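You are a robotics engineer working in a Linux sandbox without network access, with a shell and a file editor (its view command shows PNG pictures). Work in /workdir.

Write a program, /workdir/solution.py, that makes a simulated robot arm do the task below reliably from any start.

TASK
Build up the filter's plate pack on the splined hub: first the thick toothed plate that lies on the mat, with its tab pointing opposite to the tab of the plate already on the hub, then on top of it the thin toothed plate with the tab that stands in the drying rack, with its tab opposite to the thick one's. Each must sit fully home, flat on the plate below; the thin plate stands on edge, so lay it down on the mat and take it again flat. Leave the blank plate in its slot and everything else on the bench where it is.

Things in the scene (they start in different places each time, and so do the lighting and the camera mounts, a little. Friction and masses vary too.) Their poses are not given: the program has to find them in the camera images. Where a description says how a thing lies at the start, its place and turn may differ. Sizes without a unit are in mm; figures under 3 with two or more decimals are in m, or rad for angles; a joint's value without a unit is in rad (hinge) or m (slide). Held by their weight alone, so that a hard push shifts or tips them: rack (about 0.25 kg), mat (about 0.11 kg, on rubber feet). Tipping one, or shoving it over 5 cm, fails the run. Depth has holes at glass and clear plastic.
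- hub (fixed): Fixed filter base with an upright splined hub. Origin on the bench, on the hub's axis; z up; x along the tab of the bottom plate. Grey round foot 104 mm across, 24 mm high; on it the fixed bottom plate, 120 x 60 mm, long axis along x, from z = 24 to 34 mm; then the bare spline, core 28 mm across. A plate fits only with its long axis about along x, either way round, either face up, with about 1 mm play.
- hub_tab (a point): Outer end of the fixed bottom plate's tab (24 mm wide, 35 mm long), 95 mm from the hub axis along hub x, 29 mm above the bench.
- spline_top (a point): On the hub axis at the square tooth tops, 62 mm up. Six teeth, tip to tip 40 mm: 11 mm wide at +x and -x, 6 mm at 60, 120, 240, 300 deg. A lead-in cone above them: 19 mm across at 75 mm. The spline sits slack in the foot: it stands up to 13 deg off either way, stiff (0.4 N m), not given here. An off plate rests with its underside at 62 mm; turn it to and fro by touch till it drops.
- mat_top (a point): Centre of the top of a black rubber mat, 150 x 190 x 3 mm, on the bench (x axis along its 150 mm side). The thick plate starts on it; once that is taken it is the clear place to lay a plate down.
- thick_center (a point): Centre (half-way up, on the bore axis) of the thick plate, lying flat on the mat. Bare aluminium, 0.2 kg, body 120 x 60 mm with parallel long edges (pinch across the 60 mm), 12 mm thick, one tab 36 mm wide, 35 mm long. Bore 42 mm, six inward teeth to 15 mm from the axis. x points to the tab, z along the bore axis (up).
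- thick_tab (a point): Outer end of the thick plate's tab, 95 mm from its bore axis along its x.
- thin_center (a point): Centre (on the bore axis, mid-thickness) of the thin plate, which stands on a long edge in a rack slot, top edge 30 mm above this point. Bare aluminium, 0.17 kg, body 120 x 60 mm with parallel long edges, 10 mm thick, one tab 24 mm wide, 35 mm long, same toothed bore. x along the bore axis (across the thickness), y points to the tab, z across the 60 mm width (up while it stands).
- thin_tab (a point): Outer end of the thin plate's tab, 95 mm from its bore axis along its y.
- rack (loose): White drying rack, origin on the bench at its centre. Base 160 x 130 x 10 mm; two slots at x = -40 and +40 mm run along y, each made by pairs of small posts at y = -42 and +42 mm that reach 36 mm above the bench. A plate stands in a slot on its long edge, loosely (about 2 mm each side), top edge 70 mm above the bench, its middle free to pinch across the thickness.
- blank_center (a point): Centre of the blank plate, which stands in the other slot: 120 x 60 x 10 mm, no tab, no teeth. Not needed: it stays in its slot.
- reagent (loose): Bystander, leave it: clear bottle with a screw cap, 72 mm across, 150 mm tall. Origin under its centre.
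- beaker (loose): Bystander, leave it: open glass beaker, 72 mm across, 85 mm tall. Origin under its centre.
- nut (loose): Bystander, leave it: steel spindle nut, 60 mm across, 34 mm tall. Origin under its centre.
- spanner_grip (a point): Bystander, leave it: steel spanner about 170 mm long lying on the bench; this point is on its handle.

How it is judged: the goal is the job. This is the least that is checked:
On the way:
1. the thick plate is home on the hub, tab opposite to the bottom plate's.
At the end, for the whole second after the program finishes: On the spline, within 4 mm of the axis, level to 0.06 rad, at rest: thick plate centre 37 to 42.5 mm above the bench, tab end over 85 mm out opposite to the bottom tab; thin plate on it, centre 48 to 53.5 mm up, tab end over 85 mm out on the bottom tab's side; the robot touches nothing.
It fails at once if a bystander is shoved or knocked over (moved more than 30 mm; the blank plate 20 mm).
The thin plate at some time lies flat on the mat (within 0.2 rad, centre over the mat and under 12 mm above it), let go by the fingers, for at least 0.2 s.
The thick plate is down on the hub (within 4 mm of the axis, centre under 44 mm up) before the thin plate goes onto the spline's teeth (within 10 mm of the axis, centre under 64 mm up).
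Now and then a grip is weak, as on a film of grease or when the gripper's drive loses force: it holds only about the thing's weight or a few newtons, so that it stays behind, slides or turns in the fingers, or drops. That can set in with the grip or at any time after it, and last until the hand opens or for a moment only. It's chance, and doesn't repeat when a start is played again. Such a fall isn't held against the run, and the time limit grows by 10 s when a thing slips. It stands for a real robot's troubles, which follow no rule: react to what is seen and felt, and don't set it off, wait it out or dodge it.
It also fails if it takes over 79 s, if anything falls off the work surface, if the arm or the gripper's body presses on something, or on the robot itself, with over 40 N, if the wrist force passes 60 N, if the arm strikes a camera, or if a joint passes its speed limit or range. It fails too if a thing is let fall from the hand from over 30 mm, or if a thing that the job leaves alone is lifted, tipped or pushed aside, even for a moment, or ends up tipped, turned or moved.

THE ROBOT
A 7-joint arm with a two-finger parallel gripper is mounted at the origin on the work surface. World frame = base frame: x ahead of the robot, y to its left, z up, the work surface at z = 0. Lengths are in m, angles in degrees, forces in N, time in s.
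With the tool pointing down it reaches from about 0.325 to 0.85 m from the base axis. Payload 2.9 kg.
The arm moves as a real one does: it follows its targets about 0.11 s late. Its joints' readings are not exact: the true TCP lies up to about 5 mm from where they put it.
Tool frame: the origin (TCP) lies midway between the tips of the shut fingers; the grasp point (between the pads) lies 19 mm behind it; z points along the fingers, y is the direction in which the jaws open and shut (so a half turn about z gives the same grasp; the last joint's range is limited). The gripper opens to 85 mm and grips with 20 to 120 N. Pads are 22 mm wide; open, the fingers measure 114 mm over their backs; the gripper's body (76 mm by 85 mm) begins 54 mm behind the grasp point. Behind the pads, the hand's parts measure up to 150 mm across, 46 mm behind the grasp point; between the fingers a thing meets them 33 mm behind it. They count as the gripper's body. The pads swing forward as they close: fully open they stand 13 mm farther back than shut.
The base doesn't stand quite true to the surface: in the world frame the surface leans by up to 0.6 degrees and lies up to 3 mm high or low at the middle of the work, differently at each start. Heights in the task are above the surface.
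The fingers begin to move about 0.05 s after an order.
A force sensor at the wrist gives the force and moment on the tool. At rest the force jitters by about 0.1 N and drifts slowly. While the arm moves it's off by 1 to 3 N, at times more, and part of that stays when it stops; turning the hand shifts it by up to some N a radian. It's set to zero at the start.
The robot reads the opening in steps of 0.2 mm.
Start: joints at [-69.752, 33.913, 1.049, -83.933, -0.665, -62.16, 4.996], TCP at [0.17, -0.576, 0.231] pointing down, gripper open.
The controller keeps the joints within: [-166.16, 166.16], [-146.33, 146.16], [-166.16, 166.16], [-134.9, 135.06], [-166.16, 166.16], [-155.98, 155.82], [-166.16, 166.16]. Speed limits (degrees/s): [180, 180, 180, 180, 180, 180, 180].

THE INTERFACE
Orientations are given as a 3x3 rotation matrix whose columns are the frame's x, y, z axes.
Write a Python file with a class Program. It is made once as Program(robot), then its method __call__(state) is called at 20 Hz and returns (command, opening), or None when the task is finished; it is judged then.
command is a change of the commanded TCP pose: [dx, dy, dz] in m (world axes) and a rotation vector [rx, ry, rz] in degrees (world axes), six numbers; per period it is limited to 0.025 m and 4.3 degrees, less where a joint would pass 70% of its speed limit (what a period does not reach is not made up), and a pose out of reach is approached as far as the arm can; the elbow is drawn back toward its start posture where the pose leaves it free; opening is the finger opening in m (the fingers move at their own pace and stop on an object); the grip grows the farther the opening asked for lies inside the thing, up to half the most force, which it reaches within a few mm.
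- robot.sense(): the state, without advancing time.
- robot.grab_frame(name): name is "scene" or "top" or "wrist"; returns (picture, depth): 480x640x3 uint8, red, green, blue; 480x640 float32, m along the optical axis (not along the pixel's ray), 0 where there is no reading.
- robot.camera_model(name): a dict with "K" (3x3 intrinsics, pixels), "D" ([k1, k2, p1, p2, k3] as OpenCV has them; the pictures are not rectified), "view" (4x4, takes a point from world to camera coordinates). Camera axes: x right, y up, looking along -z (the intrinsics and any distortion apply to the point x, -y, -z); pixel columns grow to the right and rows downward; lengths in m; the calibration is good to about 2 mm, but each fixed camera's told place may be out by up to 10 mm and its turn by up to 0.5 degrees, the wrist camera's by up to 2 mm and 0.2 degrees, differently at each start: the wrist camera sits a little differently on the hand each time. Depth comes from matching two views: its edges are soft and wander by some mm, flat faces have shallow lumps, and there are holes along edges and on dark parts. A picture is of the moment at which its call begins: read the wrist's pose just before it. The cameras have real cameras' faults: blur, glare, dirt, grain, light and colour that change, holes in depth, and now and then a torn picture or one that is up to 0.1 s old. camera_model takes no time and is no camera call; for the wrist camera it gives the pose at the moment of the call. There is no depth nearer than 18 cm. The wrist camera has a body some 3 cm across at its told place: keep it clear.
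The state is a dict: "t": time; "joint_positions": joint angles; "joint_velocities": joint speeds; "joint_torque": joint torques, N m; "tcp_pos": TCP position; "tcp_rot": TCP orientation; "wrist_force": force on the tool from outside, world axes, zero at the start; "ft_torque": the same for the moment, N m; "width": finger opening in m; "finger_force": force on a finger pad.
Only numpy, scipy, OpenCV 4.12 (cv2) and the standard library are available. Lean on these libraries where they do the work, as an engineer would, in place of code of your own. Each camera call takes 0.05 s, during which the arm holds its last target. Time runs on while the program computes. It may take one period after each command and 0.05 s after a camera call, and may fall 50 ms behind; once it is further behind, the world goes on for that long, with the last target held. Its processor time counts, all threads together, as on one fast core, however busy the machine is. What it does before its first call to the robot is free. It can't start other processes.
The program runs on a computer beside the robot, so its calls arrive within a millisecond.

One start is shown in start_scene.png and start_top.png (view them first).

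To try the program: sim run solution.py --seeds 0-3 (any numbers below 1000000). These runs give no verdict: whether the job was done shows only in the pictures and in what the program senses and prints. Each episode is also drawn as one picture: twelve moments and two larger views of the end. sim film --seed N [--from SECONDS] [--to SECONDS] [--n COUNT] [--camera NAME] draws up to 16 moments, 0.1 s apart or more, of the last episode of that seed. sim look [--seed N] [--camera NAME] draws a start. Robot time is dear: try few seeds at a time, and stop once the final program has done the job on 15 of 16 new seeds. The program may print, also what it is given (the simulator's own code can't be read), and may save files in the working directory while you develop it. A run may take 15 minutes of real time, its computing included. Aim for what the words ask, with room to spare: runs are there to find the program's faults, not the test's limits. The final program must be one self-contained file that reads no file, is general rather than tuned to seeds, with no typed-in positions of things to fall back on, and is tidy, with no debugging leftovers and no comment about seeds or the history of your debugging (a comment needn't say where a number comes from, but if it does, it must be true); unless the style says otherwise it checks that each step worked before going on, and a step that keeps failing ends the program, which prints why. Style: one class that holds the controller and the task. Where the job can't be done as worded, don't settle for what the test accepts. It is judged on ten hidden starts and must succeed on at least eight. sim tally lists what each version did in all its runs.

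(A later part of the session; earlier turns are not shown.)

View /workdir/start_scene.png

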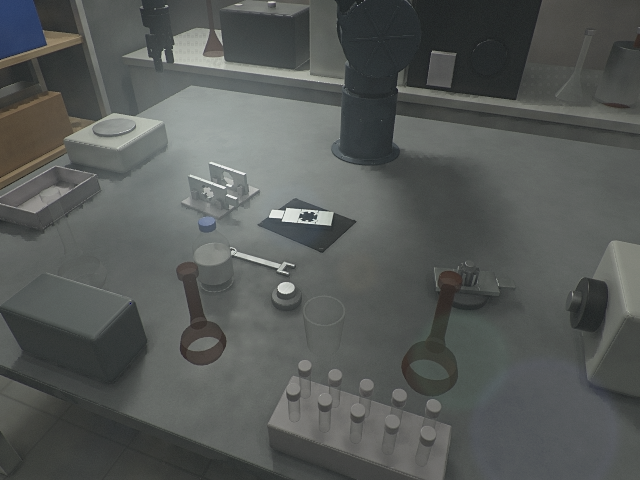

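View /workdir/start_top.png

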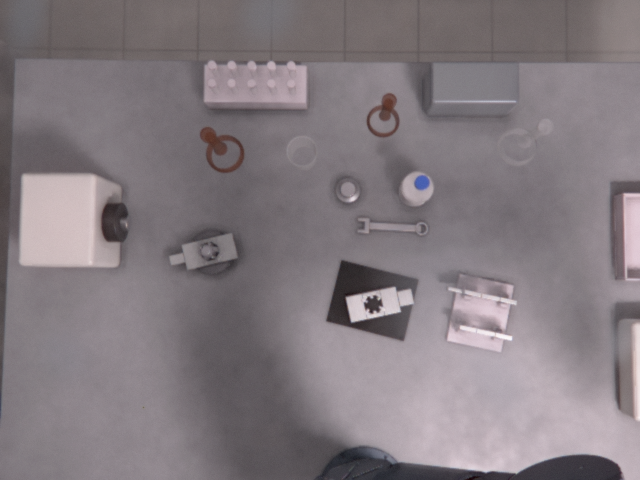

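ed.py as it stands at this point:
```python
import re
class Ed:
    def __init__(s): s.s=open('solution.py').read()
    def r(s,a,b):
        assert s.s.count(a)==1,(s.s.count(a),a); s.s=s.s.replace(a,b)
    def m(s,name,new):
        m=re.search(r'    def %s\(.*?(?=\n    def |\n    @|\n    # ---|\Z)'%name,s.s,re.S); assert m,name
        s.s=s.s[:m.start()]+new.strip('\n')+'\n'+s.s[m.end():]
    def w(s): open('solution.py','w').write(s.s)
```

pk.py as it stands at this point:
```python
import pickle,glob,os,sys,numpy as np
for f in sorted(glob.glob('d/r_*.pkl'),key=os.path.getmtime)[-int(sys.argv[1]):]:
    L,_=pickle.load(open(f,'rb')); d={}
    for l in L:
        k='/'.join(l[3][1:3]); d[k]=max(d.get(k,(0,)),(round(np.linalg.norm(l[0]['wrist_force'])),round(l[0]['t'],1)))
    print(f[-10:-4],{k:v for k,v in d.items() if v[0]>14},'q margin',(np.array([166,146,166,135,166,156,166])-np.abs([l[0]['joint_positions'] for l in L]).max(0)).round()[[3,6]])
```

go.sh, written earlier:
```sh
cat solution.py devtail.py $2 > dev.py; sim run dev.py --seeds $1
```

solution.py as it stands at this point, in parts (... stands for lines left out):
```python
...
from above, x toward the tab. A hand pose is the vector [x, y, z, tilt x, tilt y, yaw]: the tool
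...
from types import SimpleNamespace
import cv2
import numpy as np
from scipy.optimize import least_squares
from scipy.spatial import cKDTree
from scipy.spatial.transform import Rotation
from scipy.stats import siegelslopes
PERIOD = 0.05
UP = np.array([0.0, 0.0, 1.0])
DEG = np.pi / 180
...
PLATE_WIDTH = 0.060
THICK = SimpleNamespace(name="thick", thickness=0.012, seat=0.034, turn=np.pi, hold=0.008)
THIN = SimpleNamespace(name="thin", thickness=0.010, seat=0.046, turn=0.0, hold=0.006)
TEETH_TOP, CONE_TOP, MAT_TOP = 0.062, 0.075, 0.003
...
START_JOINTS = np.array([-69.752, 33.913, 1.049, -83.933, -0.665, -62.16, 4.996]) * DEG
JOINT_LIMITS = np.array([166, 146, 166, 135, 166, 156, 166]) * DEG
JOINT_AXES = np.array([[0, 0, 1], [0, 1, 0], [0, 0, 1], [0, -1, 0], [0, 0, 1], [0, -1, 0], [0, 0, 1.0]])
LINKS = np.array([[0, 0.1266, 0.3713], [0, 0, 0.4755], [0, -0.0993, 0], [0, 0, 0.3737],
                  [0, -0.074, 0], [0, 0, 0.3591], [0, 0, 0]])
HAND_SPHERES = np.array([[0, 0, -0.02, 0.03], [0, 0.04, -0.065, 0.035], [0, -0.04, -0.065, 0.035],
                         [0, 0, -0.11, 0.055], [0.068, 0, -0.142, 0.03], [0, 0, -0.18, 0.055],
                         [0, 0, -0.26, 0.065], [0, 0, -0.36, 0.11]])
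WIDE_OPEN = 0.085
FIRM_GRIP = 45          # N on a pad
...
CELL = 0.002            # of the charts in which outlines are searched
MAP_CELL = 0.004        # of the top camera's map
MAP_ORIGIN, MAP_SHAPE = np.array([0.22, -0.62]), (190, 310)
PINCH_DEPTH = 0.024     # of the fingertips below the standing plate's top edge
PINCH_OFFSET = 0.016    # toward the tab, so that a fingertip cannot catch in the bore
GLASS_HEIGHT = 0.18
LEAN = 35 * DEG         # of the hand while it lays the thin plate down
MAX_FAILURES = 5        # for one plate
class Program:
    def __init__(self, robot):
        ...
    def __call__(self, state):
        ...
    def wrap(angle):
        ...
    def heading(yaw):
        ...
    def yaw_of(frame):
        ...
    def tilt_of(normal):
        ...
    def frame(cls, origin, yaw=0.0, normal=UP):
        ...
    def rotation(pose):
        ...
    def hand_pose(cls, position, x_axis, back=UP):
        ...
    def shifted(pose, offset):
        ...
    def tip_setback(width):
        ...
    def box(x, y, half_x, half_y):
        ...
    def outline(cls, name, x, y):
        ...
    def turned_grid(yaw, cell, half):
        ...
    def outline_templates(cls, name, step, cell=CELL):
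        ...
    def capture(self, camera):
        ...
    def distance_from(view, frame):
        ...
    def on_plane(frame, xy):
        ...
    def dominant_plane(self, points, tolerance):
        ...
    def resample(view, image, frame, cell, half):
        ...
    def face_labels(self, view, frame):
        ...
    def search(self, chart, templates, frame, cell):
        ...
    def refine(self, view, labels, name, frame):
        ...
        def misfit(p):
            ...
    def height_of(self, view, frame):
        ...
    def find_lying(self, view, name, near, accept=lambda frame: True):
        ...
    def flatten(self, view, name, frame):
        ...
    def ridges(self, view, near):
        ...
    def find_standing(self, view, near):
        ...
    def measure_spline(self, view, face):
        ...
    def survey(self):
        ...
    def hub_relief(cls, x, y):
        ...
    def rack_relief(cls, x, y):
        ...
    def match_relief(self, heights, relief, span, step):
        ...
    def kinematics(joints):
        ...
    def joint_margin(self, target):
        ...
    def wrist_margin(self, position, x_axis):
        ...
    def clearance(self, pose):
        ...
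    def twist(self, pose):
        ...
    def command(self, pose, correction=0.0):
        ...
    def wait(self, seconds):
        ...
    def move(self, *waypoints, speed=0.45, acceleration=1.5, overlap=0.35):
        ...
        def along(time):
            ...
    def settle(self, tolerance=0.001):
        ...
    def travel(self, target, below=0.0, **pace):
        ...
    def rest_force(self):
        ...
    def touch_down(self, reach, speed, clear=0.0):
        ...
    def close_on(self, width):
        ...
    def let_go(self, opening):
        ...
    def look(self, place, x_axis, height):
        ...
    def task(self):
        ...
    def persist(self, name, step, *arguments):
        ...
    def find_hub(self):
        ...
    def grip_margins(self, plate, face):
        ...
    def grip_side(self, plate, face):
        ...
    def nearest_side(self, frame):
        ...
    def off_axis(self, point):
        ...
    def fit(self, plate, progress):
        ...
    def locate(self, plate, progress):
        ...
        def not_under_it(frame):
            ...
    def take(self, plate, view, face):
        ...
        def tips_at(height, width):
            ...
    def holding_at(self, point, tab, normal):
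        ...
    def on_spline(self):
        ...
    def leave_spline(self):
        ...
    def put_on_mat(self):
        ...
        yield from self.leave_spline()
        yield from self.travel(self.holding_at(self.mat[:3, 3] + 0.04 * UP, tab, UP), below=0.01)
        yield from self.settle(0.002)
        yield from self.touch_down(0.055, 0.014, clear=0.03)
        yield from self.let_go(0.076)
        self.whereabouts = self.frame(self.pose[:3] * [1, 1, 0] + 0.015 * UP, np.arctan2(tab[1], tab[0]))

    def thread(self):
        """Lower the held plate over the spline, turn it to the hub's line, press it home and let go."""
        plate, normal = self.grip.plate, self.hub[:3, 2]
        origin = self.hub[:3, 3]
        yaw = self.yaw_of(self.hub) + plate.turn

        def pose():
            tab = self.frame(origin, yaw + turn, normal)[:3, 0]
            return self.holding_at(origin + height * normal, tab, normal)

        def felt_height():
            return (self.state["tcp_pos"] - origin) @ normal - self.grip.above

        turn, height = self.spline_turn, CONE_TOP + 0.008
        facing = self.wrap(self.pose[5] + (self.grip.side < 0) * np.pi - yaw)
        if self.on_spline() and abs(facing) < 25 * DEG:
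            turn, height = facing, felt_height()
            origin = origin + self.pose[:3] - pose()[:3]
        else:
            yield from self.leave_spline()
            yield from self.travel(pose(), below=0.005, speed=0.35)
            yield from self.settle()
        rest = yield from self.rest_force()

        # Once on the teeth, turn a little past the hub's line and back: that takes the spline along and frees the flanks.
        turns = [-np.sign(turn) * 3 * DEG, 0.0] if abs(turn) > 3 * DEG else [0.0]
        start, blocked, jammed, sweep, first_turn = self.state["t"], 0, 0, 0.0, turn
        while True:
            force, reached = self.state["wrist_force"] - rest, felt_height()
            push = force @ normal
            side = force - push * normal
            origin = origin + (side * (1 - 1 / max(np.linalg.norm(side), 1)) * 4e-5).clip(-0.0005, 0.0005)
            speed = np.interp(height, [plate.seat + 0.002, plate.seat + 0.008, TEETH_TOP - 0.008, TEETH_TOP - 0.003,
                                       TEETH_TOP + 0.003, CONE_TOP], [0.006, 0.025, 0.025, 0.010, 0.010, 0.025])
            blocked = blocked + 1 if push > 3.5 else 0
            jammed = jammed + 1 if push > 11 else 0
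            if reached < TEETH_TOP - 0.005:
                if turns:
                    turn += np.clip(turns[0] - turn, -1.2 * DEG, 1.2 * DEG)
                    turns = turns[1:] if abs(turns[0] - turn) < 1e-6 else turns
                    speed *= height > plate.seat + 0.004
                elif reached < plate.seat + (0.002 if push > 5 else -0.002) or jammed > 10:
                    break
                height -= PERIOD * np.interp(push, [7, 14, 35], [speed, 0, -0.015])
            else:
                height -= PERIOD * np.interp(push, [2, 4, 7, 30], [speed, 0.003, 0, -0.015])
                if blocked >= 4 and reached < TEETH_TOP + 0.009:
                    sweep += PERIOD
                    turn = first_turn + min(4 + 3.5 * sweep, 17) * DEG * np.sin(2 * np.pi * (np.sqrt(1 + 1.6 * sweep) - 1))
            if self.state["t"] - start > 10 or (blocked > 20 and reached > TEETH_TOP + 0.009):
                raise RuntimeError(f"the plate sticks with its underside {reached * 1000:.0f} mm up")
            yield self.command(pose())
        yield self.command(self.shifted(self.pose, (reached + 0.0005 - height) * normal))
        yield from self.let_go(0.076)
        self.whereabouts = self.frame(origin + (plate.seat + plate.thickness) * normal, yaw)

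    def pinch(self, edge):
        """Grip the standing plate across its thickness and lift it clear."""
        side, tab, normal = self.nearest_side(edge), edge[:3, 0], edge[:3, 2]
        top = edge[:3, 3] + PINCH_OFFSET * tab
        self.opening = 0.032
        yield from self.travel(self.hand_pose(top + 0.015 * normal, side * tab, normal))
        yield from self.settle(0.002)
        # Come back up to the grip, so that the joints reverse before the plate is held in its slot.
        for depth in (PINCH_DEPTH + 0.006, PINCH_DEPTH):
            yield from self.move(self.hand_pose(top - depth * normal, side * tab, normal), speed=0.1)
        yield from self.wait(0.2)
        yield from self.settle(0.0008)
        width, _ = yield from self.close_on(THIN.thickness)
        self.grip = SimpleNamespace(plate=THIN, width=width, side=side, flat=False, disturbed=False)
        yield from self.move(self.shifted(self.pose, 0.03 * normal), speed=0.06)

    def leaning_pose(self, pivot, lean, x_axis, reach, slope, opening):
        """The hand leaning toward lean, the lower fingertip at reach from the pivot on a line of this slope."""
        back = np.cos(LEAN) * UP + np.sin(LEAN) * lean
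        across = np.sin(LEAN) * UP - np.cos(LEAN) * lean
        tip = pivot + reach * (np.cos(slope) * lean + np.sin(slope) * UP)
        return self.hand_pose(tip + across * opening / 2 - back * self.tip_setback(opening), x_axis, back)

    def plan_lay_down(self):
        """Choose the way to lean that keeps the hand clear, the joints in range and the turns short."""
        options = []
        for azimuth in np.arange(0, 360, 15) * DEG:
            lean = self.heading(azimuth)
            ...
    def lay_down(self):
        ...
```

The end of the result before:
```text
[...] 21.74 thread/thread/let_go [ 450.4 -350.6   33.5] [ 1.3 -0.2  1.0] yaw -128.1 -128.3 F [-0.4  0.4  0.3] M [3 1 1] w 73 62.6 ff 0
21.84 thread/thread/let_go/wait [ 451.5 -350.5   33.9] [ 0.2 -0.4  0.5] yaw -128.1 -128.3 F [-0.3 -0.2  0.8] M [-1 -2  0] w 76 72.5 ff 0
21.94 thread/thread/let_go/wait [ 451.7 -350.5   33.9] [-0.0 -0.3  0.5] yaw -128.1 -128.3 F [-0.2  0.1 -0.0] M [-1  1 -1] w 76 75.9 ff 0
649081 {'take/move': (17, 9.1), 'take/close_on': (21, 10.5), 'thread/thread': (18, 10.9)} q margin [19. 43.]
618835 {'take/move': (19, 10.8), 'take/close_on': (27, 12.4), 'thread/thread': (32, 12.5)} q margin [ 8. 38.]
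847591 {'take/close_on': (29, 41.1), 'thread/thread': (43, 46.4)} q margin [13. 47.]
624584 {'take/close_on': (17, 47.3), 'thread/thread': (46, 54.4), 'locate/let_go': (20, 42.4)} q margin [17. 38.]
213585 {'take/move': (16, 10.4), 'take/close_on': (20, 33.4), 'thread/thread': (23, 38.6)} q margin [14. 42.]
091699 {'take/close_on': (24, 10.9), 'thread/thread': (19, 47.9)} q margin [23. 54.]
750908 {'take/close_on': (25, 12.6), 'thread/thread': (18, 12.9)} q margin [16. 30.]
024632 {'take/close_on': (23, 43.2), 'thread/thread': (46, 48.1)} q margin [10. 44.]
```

```bash
cd /workdir; python3 - <<'E'
from ed import Ed
e=Ed()
e.m('thread','''
    def thread(self):
        """Lower the held plate over the spline, turn it to the hub's line, press it home and let go."""
        plate = self.grip.plate
        yaw = self.yaw_of(self.hub) + plate.turn
        aim = SimpleNamespace(axis=self.hub[:3, 3], turn=self.spline_turn, height=CONE_TOP + 0.008)
        facing = self.wrap(self.pose[5] + (self.grip.side < 0) * np.pi - yaw)
        if self.on_spline() and abs(facing) < 25 * DEG:
            aim.turn, aim.height = facing, self.underside_height()
            aim.axis = aim.axis + self.pose[:3] - self.pose_on_hub(aim)[:3]
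        else:
            yield from self.leave_spline()
            yield from self.travel(self.pose_on_hub(aim), below=0.005, speed=0.35)
            yield from self.settle()
        rest = yield from self.rest_force()
        yield from self.find_teeth(aim, rest)
        yield from self.press_home(aim, rest)
        yield from self.let_go(0.076)
        self.whereabouts = self.frame(aim.axis + (plate.seat + plate.thickness) * UP, yaw)

    def pose_on_hub(self, aim):
        normal = self.hub[:3, 2]
        tab = self.frame(aim.axis, self.yaw_of(self.hub) + self.grip.plate.turn + aim.turn, normal)[:3, 0]
        return self.holding_at(aim.axis + aim.height * normal, tab, normal)

    def underside_height(self):
        return (self.state["tcp_pos"] - self.hub[:3, 3]) @ self.hub[:3, 2] - self.grip.above

    def give_way(self, aim, rest):
        """Move the aim along with any sideways force, and return the upward force."""
        force = self.state["wrist_force"] - rest
        push = force @ self.hub[:3, 2]
        side = force - push * self.hub[:3, 2]
        aim.axis = aim.axis + (4e-5 * side * (1 - 1 / max(np.linalg.norm(side), 1))).clip(-0.0005, 0.0005)
        return push

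    def find_teeth(self, aim, rest):
        """Sink over the cone until the teeth mesh. Where the plate comes to rest, turn it to and fro ever wider."""
        first_turn, ledge, blocked, sweep = aim.turn, np.inf, 0, 0.0
        for _ in range(round(9 / PERIOD)):
            push, reached = self.give_way(aim, rest), self.underside_height()
            if reached < TEETH_TOP - 0.005:
                return
            blocked = blocked + 1 if push > 3.5 else 0
            if blocked >= 4:
                ledge = reached
            if blocked > 15 and reached > TEETH_TOP + 0.009:
                break
            if ledge - 0.001 < reached < TEETH_TOP + 0.009:
                sweep += PERIOD
                aim.turn = first_turn + min(6 + 4 * sweep, 17) * DEG * np.sin(2 * np.pi * (np.sqrt(1 + 1.2 * sweep) - 1))
            speed = np.interp(aim.height, [TEETH_TOP + 0.003, CONE_TOP], [0.009, 0.025])
            aim.height -= PERIOD * np.interp(push, [2, 4, 6, 25, 40], [speed, 0.003, 0, 0, -0.015])
            yield self.command(self.pose_on_hub(aim))
        raise RuntimeError(f"the plate sticks with its underside {reached * 1000:.0f} mm up")

    def press_home(self, aim, rest):
        """Sink the meshed plate as far as it goes.

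        On the way it is turned a little past the hub's line and back, which takes the spline along and frees the teeth.
        """
        seat, jammed = self.grip.plate.seat, 0
        turns = [-np.sign(aim.turn) * 3 * DEG, 0.0] if abs(aim.turn) > 3 * DEG else [0.0]
        for _ in range(round(5 / PERIOD)):
            push, reached = self.give_way(aim, rest), self.underside_height()
            jammed = jammed + 1 if push > 11 else 0
            speed = np.interp(aim.height, [seat + 0.002, seat + 0.008], [0.006, 0.025])
            if turns:
                aim.turn += np.clip(turns[0] - aim.turn, -1.2 * DEG, 1.2 * DEG)
                if np.isclose(aim.turn, turns[0]):
                    turns.pop(0)
                speed *= aim.height > seat + 0.004
            elif (push > 5 and reached < seat + 0.002) or reached < seat - 0.002 or jammed > 10:
                break
            aim.height -= PERIOD * np.interp(push, [7, 14, 25, 40], [speed, 0, 0, -0.015])
            yield self.command(self.pose_on_hub(aim))
        aim.height = reached + 0.0005
        yield self.command(self.pose_on_hub(aim))
''')
e.w()
E
rm -f d/lock*; echo spl spl spl spl2 > modes.txt; sh go.sh 34-37 injtail.py | grep -v "drawn\|cam \[0. 0. 0.\]"; python3 pk.py 4; cat solution.py | sed -n '/# ---.* the arm/,$p'
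```

```text
seed 34: ran (51.53 s, 0.92 s of it while the program computed)
  peaks (forces smoothed over 0.04 s; joint_speed as a share of its limit): {'wrist_N': 45.06, 'joint_speed': 0.52}
  printed:
      [0.0] ['look']MODE spl2
    
       lying [475.7, 15.4, 11.5, -61.2, 0.5] 15.4 cam [-2.3 -2.3  0. ]  [6.5] ['take']  [10.9] ['thread'] <<INJECT 13.1>> <<WEAK 13.16 0 z76>>13.5 s, fitting the thick plate: the plate slipped out of the fingers
      [13.5] [] <<ok 13.46 0 z73>>  [13.5] ['locate']
       lying [594.3, -290.7, 41.3, -88.5, 0.4] 46.1 cam [-2.3 -2.3  1.2]  [15.5] ['take']  [18.6] ['thread']  [20.9] ['locate']
       lying [595.3, -291.9, 41.5, -78.5, 0.4] 46.1 cam [-2.3 -2.3  1.2] spline -4.6
       standing [531.4, 258.0, 66.9, 101.2, 0.2]  [24.8] ['pinch'] lean [1. 0. 0.] clear 0.057 margin 44  [29.2] ['lay_down']  [36.5] ['locate']
       lying [478.2, -17.2, 10.5, 90.3, 0.3] 13.4 cam [-2.3 -2.3  1.2]  [37.8] ['take']  [40.5] ['thread']  [48.8] ['locate']
       lying [595.5, -292.3, 51.5, 101.6, 0.4] 56.1 cam [-2.3 -2.3  1.2] spline -4.7Both plates are home.
      [50.1] []
    ID 985564646
seed 35: ran (51.38 s, 0.92 s of it while the program computed)
  peaks (forces smoothed over 0.04 s; joint_speed as a share of its limit): {'wrist_N': 53.01, 'joint_speed': 0.53}
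  printed:
      [0.0] ['look']MODE spl
    
       lying [627.6, -103.0, 12.7, -120.6, 0.1] 15.3 cam [-2.5 -1.8  0. ]  [7.9] ['take']  [11.9] ['thread']  [22.4] ['locate']
       lying [486.2, 216.1, 46.7, -54.2, 0.2] 45.9 cam [-2.5 -1.8  1.7] spline 0.9
       standing [402.2, -390.0, 68.1, 82.6, 0.1]  [26.4] ['pinch'] lean [0.87 0.5  0.  ] clear 0.036 margin 38  [30.5] ['lay_down']  [38.0] ['locate']
       lying [634.9, -101.7, 12.0, 120.1, 0.3] 13.4 cam [-2.5 -1.8  1.7]  [39.3] ['take']  [41.8] ['thread']  [48.6] ['locate']
       lying [487.3, 213.9, 56.7, 125.5, 0.2] 55.9 cam [-2.5 -1.8  1.7] spline 0.6Both plates are home.
      [49.9] []
    ID 985482734
seed 36: ran (51.26 s, 0.86 s of it while the program computed)
  peaks (forces smoothed over 0.04 s; joint_speed as a share of its limit): {'wrist_N': 49.29, 'joint_speed': 0.54}
  printed:
      [0.0] ['look']MODE spl
    
       lying [548.1, 84.8, 14.9, 112.7, 0.5] 15.3 cam [-1.  -0.6  0. ]  [6.5] ['take']  [10.9] ['thread']  [20.8] ['locate']
       lying [591.1, -304.4, 47.5, -97.9, 0.5] 45.9 cam [-1.  -0.6  1.7] spline -1.2
       standing [560.8, 316.3, 70.7, 93.1, 0.6]  [24.6] ['pinch'] lean [1. 0. 0.] clear 0.035 margin 44  [29.1] ['lay_down']  [36.2] ['locate']
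       lying [515.9, 85.8, 15.2, 89.8, 0.5] 13.3 cam [-1.  -0.6  1.7]  [37.4] ['take']  [40.1] ['thread']  [48.5] ['locate']
       lying [592.0, -305.4, 57.4, 82.2, 0.5] 55.8 cam [-1.  -0.6  1.7] spline -1.4Both plates are home.
      [49.8] []
    ID 985451956
seed 37: ran (52.36 s, 0.91 s of it while the program computed)
  peaks (forces smoothed over 0.04 s; joint_speed as a share of its limit): {'wrist_N': 50.61, 'joint_speed': 0.53}
  printed:
      [0.0] ['look']MODE spl
    
       lying [478.8, -29.9, 13.5, -116.6, 0.8] 15.3 cam [-1.6 -2.3  0. ]  [8.2] ['take']  [12.7] ['thread']  [23.2] ['locate']
       lying [510.5, 304.5, 42.0, -74.0, 0.8] 45.9 cam [-1.6 -2.3  1.7] spline 4.3
       standing [534.8, -327.4, 71.9, 51.2, 0.9]  [27.4] ['pinch'] lean [ 0.97 -0.26  0.  ] clear 0.043 margin 51  [31.4] ['lay_down']  [38.7] ['locate']
       lying [490.8, -61.0, 13.2, 74.4, 0.8] 13.4 cam [-1.6 -2.3  1.7]  [39.9] ['take']  [42.9] ['thread']  [49.5] ['locate']
       lying [510.8, 304.1, 52.0, 106.0, 0.8] 55.9 cam [-1.6 -2.3  1.7] spline 4.0Both plates are home.
      [50.8] []
    ID 985454060
4 run
451956 {'take/close_on': (19, 39.9), 'thread/thread': (50, 44.8)} q margin [30. 37.]
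482734 {'take/move': (22, 10.2), 'take/close_on': (27, 11.9), 'thread/thread': (56, 18.8)} q margin [ 8. 52.]
454060 {'take/close_on': (30, 42.6), 'thread/thread': (53, 19.3)} q margin [ 8. 45.]
564646 {'take/move': (15, 9.0), 'take/close_on': (24, 10.6), 'thread/thread': (46, 45.3)} q margin [24. 52.]
    # ---------------------------------------------------------------- the arm

    @staticmethod
    def kinematics(joints):
        """The TCP's position and rotation, and the Jacobian."""
        position, rotation, origins, axes = np.zeros(3), np.eye(3), [], []
        for turn, axis, link in zip(Rotation.from_rotvec(JOINT_AXES * joints[:, None]).as_matrix(), JOINT_AXES, LINKS):
            origins.append(position)
            axes.append(rotation @ axis)
            rotation = rotation @ turn
            position = position + rotation @ link
        return position, rotation * [-1, -1, 1], np.c_[np.cross(axes, position - origins), axes].T

    def joint_margin(self, target):
        """The least room left to a joint limit, or to the wrist's singularity, on the way to a pose."""
        joints, margin = self.state["joint_positions"] * DEG, np.inf
        for share in np.r_[np.linspace(0.1, 1, 10), 1]:
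            pose = self.pose + share * (target - self.pose)
            position, rotation, jacobian = self.kinematics(joints)
            turn = Rotation.from_matrix(self.rotation(pose).as_matrix() @ rotation.T).as_rotvec()
            joints = joints + np.linalg.pinv(jacobian) @ np.r_[pose[:3] - position, turn]
            margin = min(margin, (JOINT_LIMITS - abs(joints)).min(), -joints[5])
        return margin

    def wrist_margin(self, position, x_axis):
        """About how far the last joint stays from its limit with the hand pointing down."""
        turn = self.wrap(np.arctan2(position[1], position[0]) - np.arctan2(x_axis[1], x_axis[0]) + 7 * DEG)
        return JOINT_LIMITS[6] - abs(turn)

    def clearance(self, pose):
        centres = pose[:3] + self.rotation(pose).apply(HAND_SPHERES[:, :3])
        return (self.obstacles.query(centres)[0] - HAND_SPHERES[:, 3]).min()

    def twist(self, pose):
        return np.r_[pose[:3] - self.pose[:3], (self.rotation(pose) * self.rotation(self.pose).inv()).as_rotvec()]

    def command(self, pose, correction=0.0):
        """One period's command, leading to pose. A plate that has left the fingers ends the step."""
        if self.grip is not None:
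            self.whereabouts = self.frame(self.state["tcp_pos"] * [1, 1, 0], self.pose[5])
            self.grip.disturbed |= self.state["finger_force"] < FIRM_GRIP
            if self.state["width"] < self.grip.width - 0.004:
                self.grip = None
                raise RuntimeError("the plate slipped out of the fingers")
        twist = self.twist(pose) + correction
        self.pose = pose
        return np.r_[twist[:3], twist[3:] / DEG]

    def wait(self, seconds):
        for _ in range(round(seconds / PERIOD)):
            yield self.command(self.pose)

    def move(self, *waypoints, speed=0.45, acceleration=1.5, overlap=0.35):
        """Run smoothly through waypoints: each leg sets off before the last one has ended."""
        origin = self.pose
        legs = np.diff([origin, *waypoints], axis=0)
        lengths, angles = np.linalg.norm(legs[:, :3], axis=1), np.linalg.norm(legs[:, 3:], axis=1)
        durations = np.max([1.5 * lengths / speed, np.sqrt(6 * lengths / acceleration),
                            1.5 * angles / (100 * DEG), np.sqrt(6 * angles / (400 * DEG))], axis=0) + PERIOD
        starts = np.r_[0, np.cumsum(durations[:-1] - overlap * np.minimum(durations[:-1], durations[1:]))]

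        def along(time):
            share = np.clip((time - starts) / durations, 0, 1)
            return origin + (share ** 2 * (3 - 2 * share)) @ legs

        clock = 0.0
        while clock < starts[-1] + durations[-1]:
            twist = self.twist(along(clock + PERIOD))
            joint_steps = np.linalg.pinv(self.kinematics(self.state["joint_positions"] * DEG)[2]) @ twist
            clock += PERIOD / max(1, np.linalg.norm(twist[:3]) / 0.023, np.linalg.norm(twist[3:]) / (4.1 * DEG),
                                  abs(joint_steps).max() / (110 * DEG * PERIOD))
            yield self.command(along(clock))
            force = self.state["wrist_force"]
            if force @ twist[:3] < -15 * np.linalg.norm(twist[:3]):
                away = self.state["tcp_pos"] + 0.008 * force / np.linalg.norm(force)
                for _ in range(6):
                    yield self.command(self.shifted(self.pose, (away - self.pose[:3]).clip(-0.013, 0.013)))
                raise RuntimeError("the hand ran into something")

    def settle(self, tolerance=0.001):
        """Wait for the arm, whose joints stick for a moment at a reversal. A lasting offset is made up."""
        yield from self.wait(0.1)
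        for period in range(60):
            error = np.r_[self.pose[:3] - self.state["tcp_pos"],
                          (self.rotation(self.pose) * Rotation.from_matrix(self.state["tcp_rot"]).inv()).as_rotvec()]
            miss = max(np.linalg.norm(error[:3]), 0.1 * np.linalg.norm(error[3:]))
            if miss < (tolerance if period < 12 else max(tolerance, 0.0025)):
                return
            free = np.linalg.norm(self.state["wrist_force"]) < 6
            yield self.command(self.pose, error.clip(-0.012, 0.012) if period in (22, 40) and free else 0.0)
        raise RuntimeError("the arm does not reach its target")

    def travel(self, target, below=0.0, **pace):
        """Go to a pose, over or round whatever stands on the way. What is carried hangs down by below."""
        middle = (self.pose + target) / 2
        radius = np.linalg.norm(middle[:2])
        near = np.linalg.norm(target[:2] - self.pose[:2]) < 0.06
        least = min(0.36, np.linalg.norm(self.pose[:2]), np.linalg.norm(target[:2])) - 0.015
        routes = []
        for bow in (0.0,) if near else (0.0, -0.04, -0.08, 0.05, 0.1, 0.2):
            via = np.r_[middle[:2] * (1 + bow / radius), middle[2:]]
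            track = np.vstack([np.linspace(self.pose, via, 9), np.linspace(via, target, 9)])[:, :2]
            passed = cKDTree(track).query(self.obstacles.data[:, :2], distance_upper_bound=0.105)[0] < np.inf
            height = min(self.obstacles.data[passed, 2].max(initial=0.025) + below + 0.022, 0.25)
            cost = height + 0.5 * abs(bow) + 10 * max(least - np.linalg.norm(track, axis=1).min(), 0)
            routes.append((cost, height, [via] if bow else []))
            if cost < 0.105 + below:
                break
        _, height, vias = min(routes, key=lambda route: route[0])
        if near:
            height = min(height, max(self.pose[2], target[2]))
        waypoints = [self.pose] * int(self.pose[2] < height - 0.002) + vias + [target]
        waypoints = [self.shifted(pose, max(height - pose[2], 0) * UP) for pose in waypoints]
        yield from self.move(*waypoints, *[target] * int(target[2] < height), **pace)

    def rest_force(self):
        """Wait a moment and return the mean wrist force."""
        samples = []
        for _ in range(3):
            yield self.command(self.pose)
            samples.append(self.state["wrist_force"])
        return np.mean(samples, axis=0)

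    def touch_down(self, reach, speed, clear=0.0):
        """Sink until something pushes back, and return the TCP's height there.

        The first stretch, clear, is passed faster unless the held plate may have moved in the fingers.
        """
        rest = (yield from self.rest_force())[2]
        top = self.pose[2]
        while self.state["wrist_force"][2] - rest < 2.5:
            if top - self.pose[2] > reach:
                raise RuntimeError("nothing was felt where the surface should be")
            hurry = top - self.pose[2] < clear and not self.grip.disturbed
            yield self.command(self.shifted(self.pose, -(0.045 if hurry else speed) * PERIOD * UP))
        height = self.state["tcp_pos"][2]
        yield self.command(np.r_[self.pose[:2], height, self.pose[3:]])
        return height

    def close_on(self, width):
        """Close the fingers on a plate of this width. Returns the opening and the TCP at which they met it."""
        while self.opening > width - 0.010:
            self.opening = max(self.opening - 0.004, 0.0)
            yield self.command(self.pose)
        position = self.state["tcp_pos"]
        # The pads swing forward as they squeeze: give way to that.
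        yield self.command(self.shifted(self.pose, 0.003 * UP))
        yield from self.wait(0.25)
        if abs(self.state["width"] - width) > 0.004:
            raise RuntimeError(f"the fingers closed to {self.state['width'] * 1000:.0f} mm, not on the plate")
        if self.state["finger_force"] < FIRM_GRIP:
            raise RuntimeError("the grip is weak")
        return self.state["width"], position

    def let_go(self, opening):
        self.grip = None
        while self.opening < opening:
            self.opening = min(self.opening + 0.005, opening)
            yield self.command(self.pose)
        yield from self.wait(0.15)

    def look(self, place, x_axis, height):
        """A wrist view from above place, with the TCP at height and the fingers out of the way."""
        self.opening = WIDE_OPEN
        yield from self.travel(self.hand_pose(np.r_[place[:2], height] - (0.01 + 0.16 * height) * x_axis, x_axis))
        yield from self.wait(0.4)
        return self.capture("wrist")

    # ---------------------------------------------------------------- the task

    def task(self):
        position, rotation, _ = self.kinematics(START_JOINTS)
        self.pose = self.hand_pose(position, rotation[:, 0], -rotation[:, 2])
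        try:
            rack, thick = yield from self.persist("finding the hub", self.find_hub)
            for plate, place in ((THICK, thick), (THIN, rack)):
                self.whereabouts = place
                progress = SimpleNamespace(on_mat=plate is THICK, in_rack=plate is THIN, unsure=False)
                yield from self.persist(f"fitting the {plate.name} plate", self.fit, plate, progress)
            print("Both plates are home.")
        except RuntimeError as error:
            print(f"Stopped: {error}")

    def persist(self, name, step, *arguments):
        for _ in range(MAX_FAILURES):
            try:
                return (yield from step(*arguments))
            except RuntimeError as error:
                reason = error
                print(f"{self.state['t']:.1f} s, {name}: {reason}")
                yield np.zeros(6)
        raise RuntimeError(f"{name} failed {MAX_FAILURES} times, last because {reason}")

    def find_hub(self):
        """Survey the bench once and measure the hub from close by. Returns the rack's and the thick plate's rough frames.

        The hub is seen twice, a quarter turn apart: what turns with the hand is the camera's own error.
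        """
        if self.layout is None:
            self.layout = self.survey()
        hub, rack, self.mat, thick, obstacles = self.layout
        self.hub, self.obstacles = hub, cKDTree(obstacles, balanced_tree=False)
        self.camera_error = np.zeros(3)
        along = -self.grip_side(THICK, thick) * hub[:3, 0]
< truncated lines 260-313 >
...self.yaw_of(self.hub) - plate.turn)) < 6 * DEG:
                    self.spline_turn = self.measure_spline(view, face)
                    return
            x, y = np.linalg.solve(self.mat, face[:, 3])[:2]
            progress.on_mat |= not standing and height < 0.018 and self.outline("mat", x, y) < -0.015
            if standing:
                yield from self.pinch(face)
                progress.in_rack = False
                yield from self.lay_down()
            else:
                yield from self.take(plate, view, face)
                yield from (self.thread() if progress.on_mat else self.put_on_mat())
            progress.unsure = False
        raise RuntimeError("the plate is still not home")

    def locate(self, plate, progress):
        """Find the plate near its whereabouts. Returns the view, its frame, and whether it stands on edge."""
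        def not_under_it(frame):
            return self.off_axis(frame[:3, 3]) > 0.04 or self.height_of(view, frame) > plate.seat + 0.004 or frame[2, 2] < 0.99

        if self.state["tcp_pos"][2] < 0.09 and progress.unsure:
            yield from self.let_go(min(self.state["width"] + 0.014, WIDE_OPEN))
            yield from self.move(self.shifted(self.pose, self.rotation(self.pose).apply([0, 0, -0.06])))
        guess = self.whereabouts
        rough = progress.unsure or progress.in_rack
        x_axis = self.heading(self.yaw_of(guess)) * (self.nearest_side(guess) if rough else self.grip_side(plate, guess))
        first = 0.24 if progress.unsure else 0.21 if rough else guess[2, 3] + 0.09
        for offset, height in ((0, first), (0.07, 0.26), (-0.07, 0.26), (0, 0.32)):
            place = guess[:3, 3] + offset * x_axis
            view = yield from self.look(place, x_axis, height)
            face = self.find_standing(view, place) if plate is THIN and height > 0.2 else None
            standing = face is not None
            if not standing:
                face = self.find_lying(view, plate.name, place, not_under_it)
            if face is not None:
                self.whereabouts = face
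                return view, face, standing
        raise RuntimeError("the plate is nowhere to be seen")

    def take(self, plate, view, face):
        """Grip a lying plate across its width, the fingertips just short of its underside."""
        resting = self.height_of(view, face) < plate.thickness + MAT_TOP + 0.003
        if resting or face[:3, 2] @ view.bench[:3, 2] > np.cos(0.03):
            face = self.frame(face[:3, 3], self.yaw_of(face), view.bench[:3, 2])
        tab, normal = face[:3, 0], face[:3, 2]
        x, y, z = cv2.transform(view.points, np.linalg.inv(face)[:3])[view.valid].T
        beside = x[(abs(abs(y) - 0.044) < 0.010) & (z > 0.002 - plate.thickness)]
        hold = min((plate.hold, 0.02, -0.01, 0.035, -0.03), key=lambda at: np.sum(abs(beside - at) < 0.014) // 40)
        side, opening = self.grip_side(plate, face), 0.076
        underside = face[:3, 3] + hold * tab - plate.thickness * normal

        def tips_at(height, width):
            return self.hand_pose(underside + (height - self.tip_setback(width)) * normal, side * tab, normal)

        self.opening = opening
        yield from self.travel(tips_at(plate.thickness + 0.012, opening))
        yield from self.settle(0.002)
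        if resting and not self.touched:
            yield from self.move(tips_at(0.0045, opening), speed=0.06)
            felt = (yield from self.touch_down(0.010, 0.006)) - tips_at(0, opening)[2]
            yield from self.move(tips_at(felt + 0.016, opening))
            yield from self.wait(0.1)
            if felt > 0.005:
                raise RuntimeError("the fingers met something above the plate's underside")
            self.camera_error[2], self.touched = felt, True
            self.hub[:3, 3] += felt * normal
            underside = underside + felt * normal
            self.mat[2, 3] = underside[2]
        yield from self.move(tips_at(0.0015, PLATE_WIDTH), speed=0.05)
        yield from self.settle(0.0008)
        width, position = yield from self.close_on(PLATE_WIDTH)
        to_tcp = position - underside
        self.grip = SimpleNamespace(plate=plate, width=width, side=side, flat=True, disturbed=False,
                                    along=hold + to_tcp @ tab, above=to_tcp @ normal)
        if normal[2] < np.cos(3 * DEG):
            clear = np.r_[self.pose[:2], CONE_TOP + 0.02 + 0.1 * np.linalg.norm(normal[:2]), self.pose[3:]]
            yield from self.move(clear, speed=0.08)
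            yield from self.move(clear * [1, 1, 1, 0, 0, 1])

    def holding_at(self, point, tab, normal):
        """The hand pose that puts the held plate's underside, at its bore, on point."""
        grip = self.grip
        return self.hand_pose(point + grip.along * tab + grip.above * normal, grip.side * tab, normal)

    def on_spline(self):
        """Whether the held plate's bore is round the spline or its cone."""
        bore = self.pose[:3] - self.grip.along * self.grip.side * self.heading(self.pose[5])
        return self.off_axis(bore) < 0.010 and bore[2] - self.grip.above - self.hub[2, 3] < CONE_TOP

    def leave_spline(self):
        if self.on_spline():
            yield from self.move(np.r_[self.pose[:2], self.hub[2, 3] + CONE_TOP + 0.010, self.pose[3:]], speed=0.05)

    def put_on_mat(self):
        """Set the held plate down on the mat and let go."""
        if not self.grip.flat:
            return (yield from self.lay_down())
        tab = self.grip.side * self.heading(self.pose[5])
        if self.wrist_margin(self.mat[:3, 3], self.grip.side * tab) < 20 * DEG:
            tab = self.grip.side * self.heading(0)
        yield from self.leave_spline()
        yield from self.travel(self.holding_at(self.mat[:3, 3] + 0.04 * UP, tab, UP), below=0.01)
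        yield from self.settle(0.002)
        yield from self.touch_down(0.055, 0.014, clear=0.03)
        yield from self.let_go(0.076)
        self.whereabouts = self.frame(self.pose[:3] * [1, 1, 0] + 0.015 * UP, np.arctan2(tab[1], tab[0]))

    def thread(self):
        """Lower the held plate over the spline, turn it to the hub's line, press it home and let go."""
        plate = self.grip.plate
        yaw = self.yaw_of(self.hub) + plate.turn
        aim = SimpleNamespace(axis=self.hub[:3, 3], turn=self.spline_turn, height=CONE_TOP + 0.008)
        facing = self.wrap(self.pose[5] + (self.grip.side < 0) * np.pi - yaw)
        if self.on_spline() and abs(facing) < 25 * DEG:
            aim.turn, aim.height = facing, self.underside_height()
            aim.axis = aim.axis + self.pose[:3] - self.pose_on_hub(aim)[:3]
        else:
            yield from self.leave_spline()
            yield from self.travel(self.pose_on_hub(aim), below=0.005, speed=0.35)
            yield from self.settle()
        rest = yield from self.rest_force()
        yield from self.find_teeth(aim, rest)
        yield from self.press_home(aim, rest)
        yield from self.let_go(0.076)
        self.whereabouts = self.frame(aim.axis + (plate.seat + plate.thickness) * UP, yaw)

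    def pose_on_hub(self, aim):
        normal = self.hub[:3, 2]
        tab = self.frame(aim.axis, self.yaw_of(self.hub) + self.grip.plate.turn + aim.turn, normal)[:3, 0]
        return self.holding_at(aim.axis + aim.height * normal, tab, normal)

    def underside_height(self):
        return (self.state["tcp_pos"] - self.hub[:3, 3]) @ self.hub[:3, 2] - self.grip.above

    def give_way(self, aim, rest):
        """Move the aim along with any sideways force, and return the upward force."""
        force = self.state["wrist_force"] - rest
        push = force @ self.hub[:3, 2]
        side = force - push * self.hub[:3, 2]
        aim.axis = aim.axis + (4e-5 * side * (1 - 1 / max(np.linalg.norm(side), 1))).clip(-0.0005, 0.0005)
        return push

    def find_teeth(self, aim, rest):
        """Sink over the cone until the teeth mesh. Where the plate comes to rest, turn it to and fro ever wider."""
        first_turn, ledge, blocked, sweep = aim.turn, np.inf, 0, 0.0
        for _ in range(round(9 / PERIOD)):
            push, reached = self.give_way(aim, rest), self.underside_height()
            if reached < TEETH_TOP - 0.005:
                return
            blocked = blocked + 1 if push > 3.5 else 0
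            if blocked >= 4:
                ledge = reached
            if blocked > 15 and reached > TEETH_TOP + 0.009:
                break
            if ledge - 0.001 < reached < TEETH_TOP + 0.009:
                sweep += PERIOD
                aim.turn = first_turn + min(6 + 4 * sweep, 17) * DEG * np.sin(2 * np.pi * (np.sqrt(1 + 1.2 * sweep) - 1))
            speed = np.interp(aim.height, [TEETH_TOP + 0.003, CONE_TOP], [0.009, 0.025])
            aim.height -= PERIOD * np.interp(push, [2, 4, 6, 25, 40], [speed, 0.003, 0, 0, -0.015])
            yield self.command(self.pose_on_hub(aim))
        raise RuntimeError(f"the plate sticks with its underside {reached * 1000:.0f} mm up")

    def press_home(self, aim, rest):
        """Sink the meshed plate as far as it goes.

        On the way it is turned a little past the hub's line and back, which takes the spline along and frees the teeth.
        """
        seat, jammed = self.grip.plate.seat, 0
        turns = [-np.sign(aim.turn) * 3 * DEG, 0.0] if abs(aim.turn) > 3 * DEG else [0.0]
        for _ in range(round(5 / PERIOD)):
            push, reached = self.give_way(aim, rest), self.underside_height()
            jammed = jammed + 1 if push > 11 else 0
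            speed = np.interp(aim.height, [seat + 0.002, seat + 0.008], [0.006, 0.025])
            if turns:
                aim.turn += np.clip(turns[0] - aim.turn, -1.2 * DEG, 1.2 * DEG)
                if np.isclose(aim.turn, turns[0]):
                    turns.pop(0)
                speed *= aim.height > seat + 0.004
            elif (push > 5 and reached < seat + 0.002) or reached < seat - 0.002 or jammed > 10:
                break
            aim.height -= PERIOD * np.interp(push, [7, 14, 25, 40], [speed, 0, 0, -0.015])
            yield self.command(self.pose_on_hub(aim))
        aim.height = reached + 0.0005
        yield self.command(self.pose_on_hub(aim))

    def pinch(self, edge):
        """Grip the standing plate across its thickness and lift it clear."""
        side, tab, normal = self.nearest_side(edge), edge[:3, 0], edge[:3, 2]
        top = edge[:3, 3] + PINCH_OFFSET * tab
        self.opening = 0.032
        yield from self.travel(self.hand_pose(top + 0.015 * normal, side * tab, normal))
        yield from self.settle(0.002)
        # Come back up to the grip, so that the joints reverse before the plate is held in its slot.
        for depth in (PINCH_DEPTH + 0.006, PINCH_DEPTH):
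            yield from self.move(self.hand_pose(top - depth * normal, side * tab, normal), speed=0.1)
        yield from self.wait(0.2)
        yield from self.settle(0.0008)
        width, _ = yield from self.close_on(THIN.thickness)
        self.grip = SimpleNamespace(plate=THIN, width=width, side=side, flat=False, disturbed=False)
        yield from self.move(self.shifted(self.pose, 0.03 * normal), speed=0.06)

    def leaning_pose(self, pivot, lean, x_axis, reach, slope, opening):
        """The hand leaning toward lean, the lower fingertip at reach from the pivot on a line of this slope."""
        back = np.cos(LEAN) * UP + np.sin(LEAN) * lean
        across = np.sin(LEAN) * UP - np.cos(LEAN) * lean
        tip = pivot + reach * (np.cos(slope) * lean + np.sin(slope) * UP)
        return self.hand_pose(tip + across * opening / 2 - back * self.tip_setback(opening), x_axis, back)

    def plan_lay_down(self):
        """Choose the way to lean that keeps the hand clear, the joints in range and the turns short."""
        options = []
        for azimuth in np.arange(0, 360, 15) * DEG:
            lean = self.heading(azimuth)
            for x_axis in (np.cross(UP, lean), np.cross(lean, UP)):
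                tab = self.grip.side * x_axis
                for shift in (0.0, 0.025):
                    centre = self.mat[:3, 3] - shift * lean - 0.008 * tab
                    face = self.frame(centre + THIN.thickness * UP, np.arctan2(tab[1], tab[0]))
                    pivot = centre + PINCH_OFFSET * tab - PLATE_WIDTH / 2 * lean
                    last = self.leaning_pose(pivot, lean, x_axis, 0.075, 9 * DEG, 0.028)
                    on_hub = self.hand_pose(self.hub[:3, 3], self.grip.side * self.hub[:3, 0])
                    score = (min(self.clearance(last), 0.035) / 0.004 - 20 * shift
                             + min(max(self.grip_margins(THIN, face).values()), 20 * DEG) / (4 * DEG)
                             - 0.5 * abs(last[5] - self.pose[5]) - 0.5 * abs(on_hub[5] - last[5]))
                    options.append((score, last, pivot, lean, x_axis, face))
        best_score, best = -np.inf, None
        for score, last, *plan in sorted(options, key=lambda option: -option[0]):
            if score <= best_score:
                break
            score -= max(15 * DEG - self.joint_margin(last), 0) / (2 * DEG)
            if score > best_score:
                best_score, best = score, plan
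        return best

    def lay_down(self):
        """Set the pinched plate's lower edge on the mat, aslant, and lower the rest on one fingertip."""
        pivot, lean, x_axis, face = self.plan_lay_down()
        reach, slope = PLATE_WIDTH - PINCH_DEPTH, np.pi / 2 - LEAN
        touching = self.leaning_pose(pivot, lean, x_axis, reach, slope, THIN.thickness)
        hover = self.shifted(touching, 0.045 * UP)
        yield from self.travel(np.r_[hover[:2], hover[2] + 0.02, 0, 0, hover[5]], below=reach, speed=0.35)
        yield from self.move(hover, speed=0.2)
        yield from self.settle(0.003)
        early = (yield from self.touch_down(0.06, 0.014, clear=0.036)) - touching[2]
        pivot = pivot + early * UP
        self.grip, self.whereabouts = None, face

        # Loosen; take up what the plate has slid out; draw back to its rim; swing down; slip out.
        slid = max(early - 0.004, 0) / np.cos(LEAN)
        stages = [  # periods, reach, slope, opening, advance along the tool
            (0, reach, slope, THIN.thickness, 0),
            (6, reach, slope - 3 * DEG, 0.018, 0),
            (round(slid / 0.0015), reach, slope - 3 * DEG, 0.018, slid),
            (10, 0.050, 33 * DEG, 0.022, slid),
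            (14, 0.052, 14 * DEG, 0.028, slid),
            (4, 0.075, 10 * DEG, 0.028, slid)]
        forward = self.rotation(touching).apply(UP)
        for begin, end in zip(stages, stages[1:]):
            for reach, slope, self.opening, advance in np.linspace(begin[1:], end[1:], end[0] + 1)[1:]:
                yield self.command(self.leaning_pose(pivot + advance * forward, lean, x_axis, reach, slope, self.opening))
        yield from self.wait(0.15)
        yield from self.move(self.shifted(self.pose, 0.04 * UP))
```

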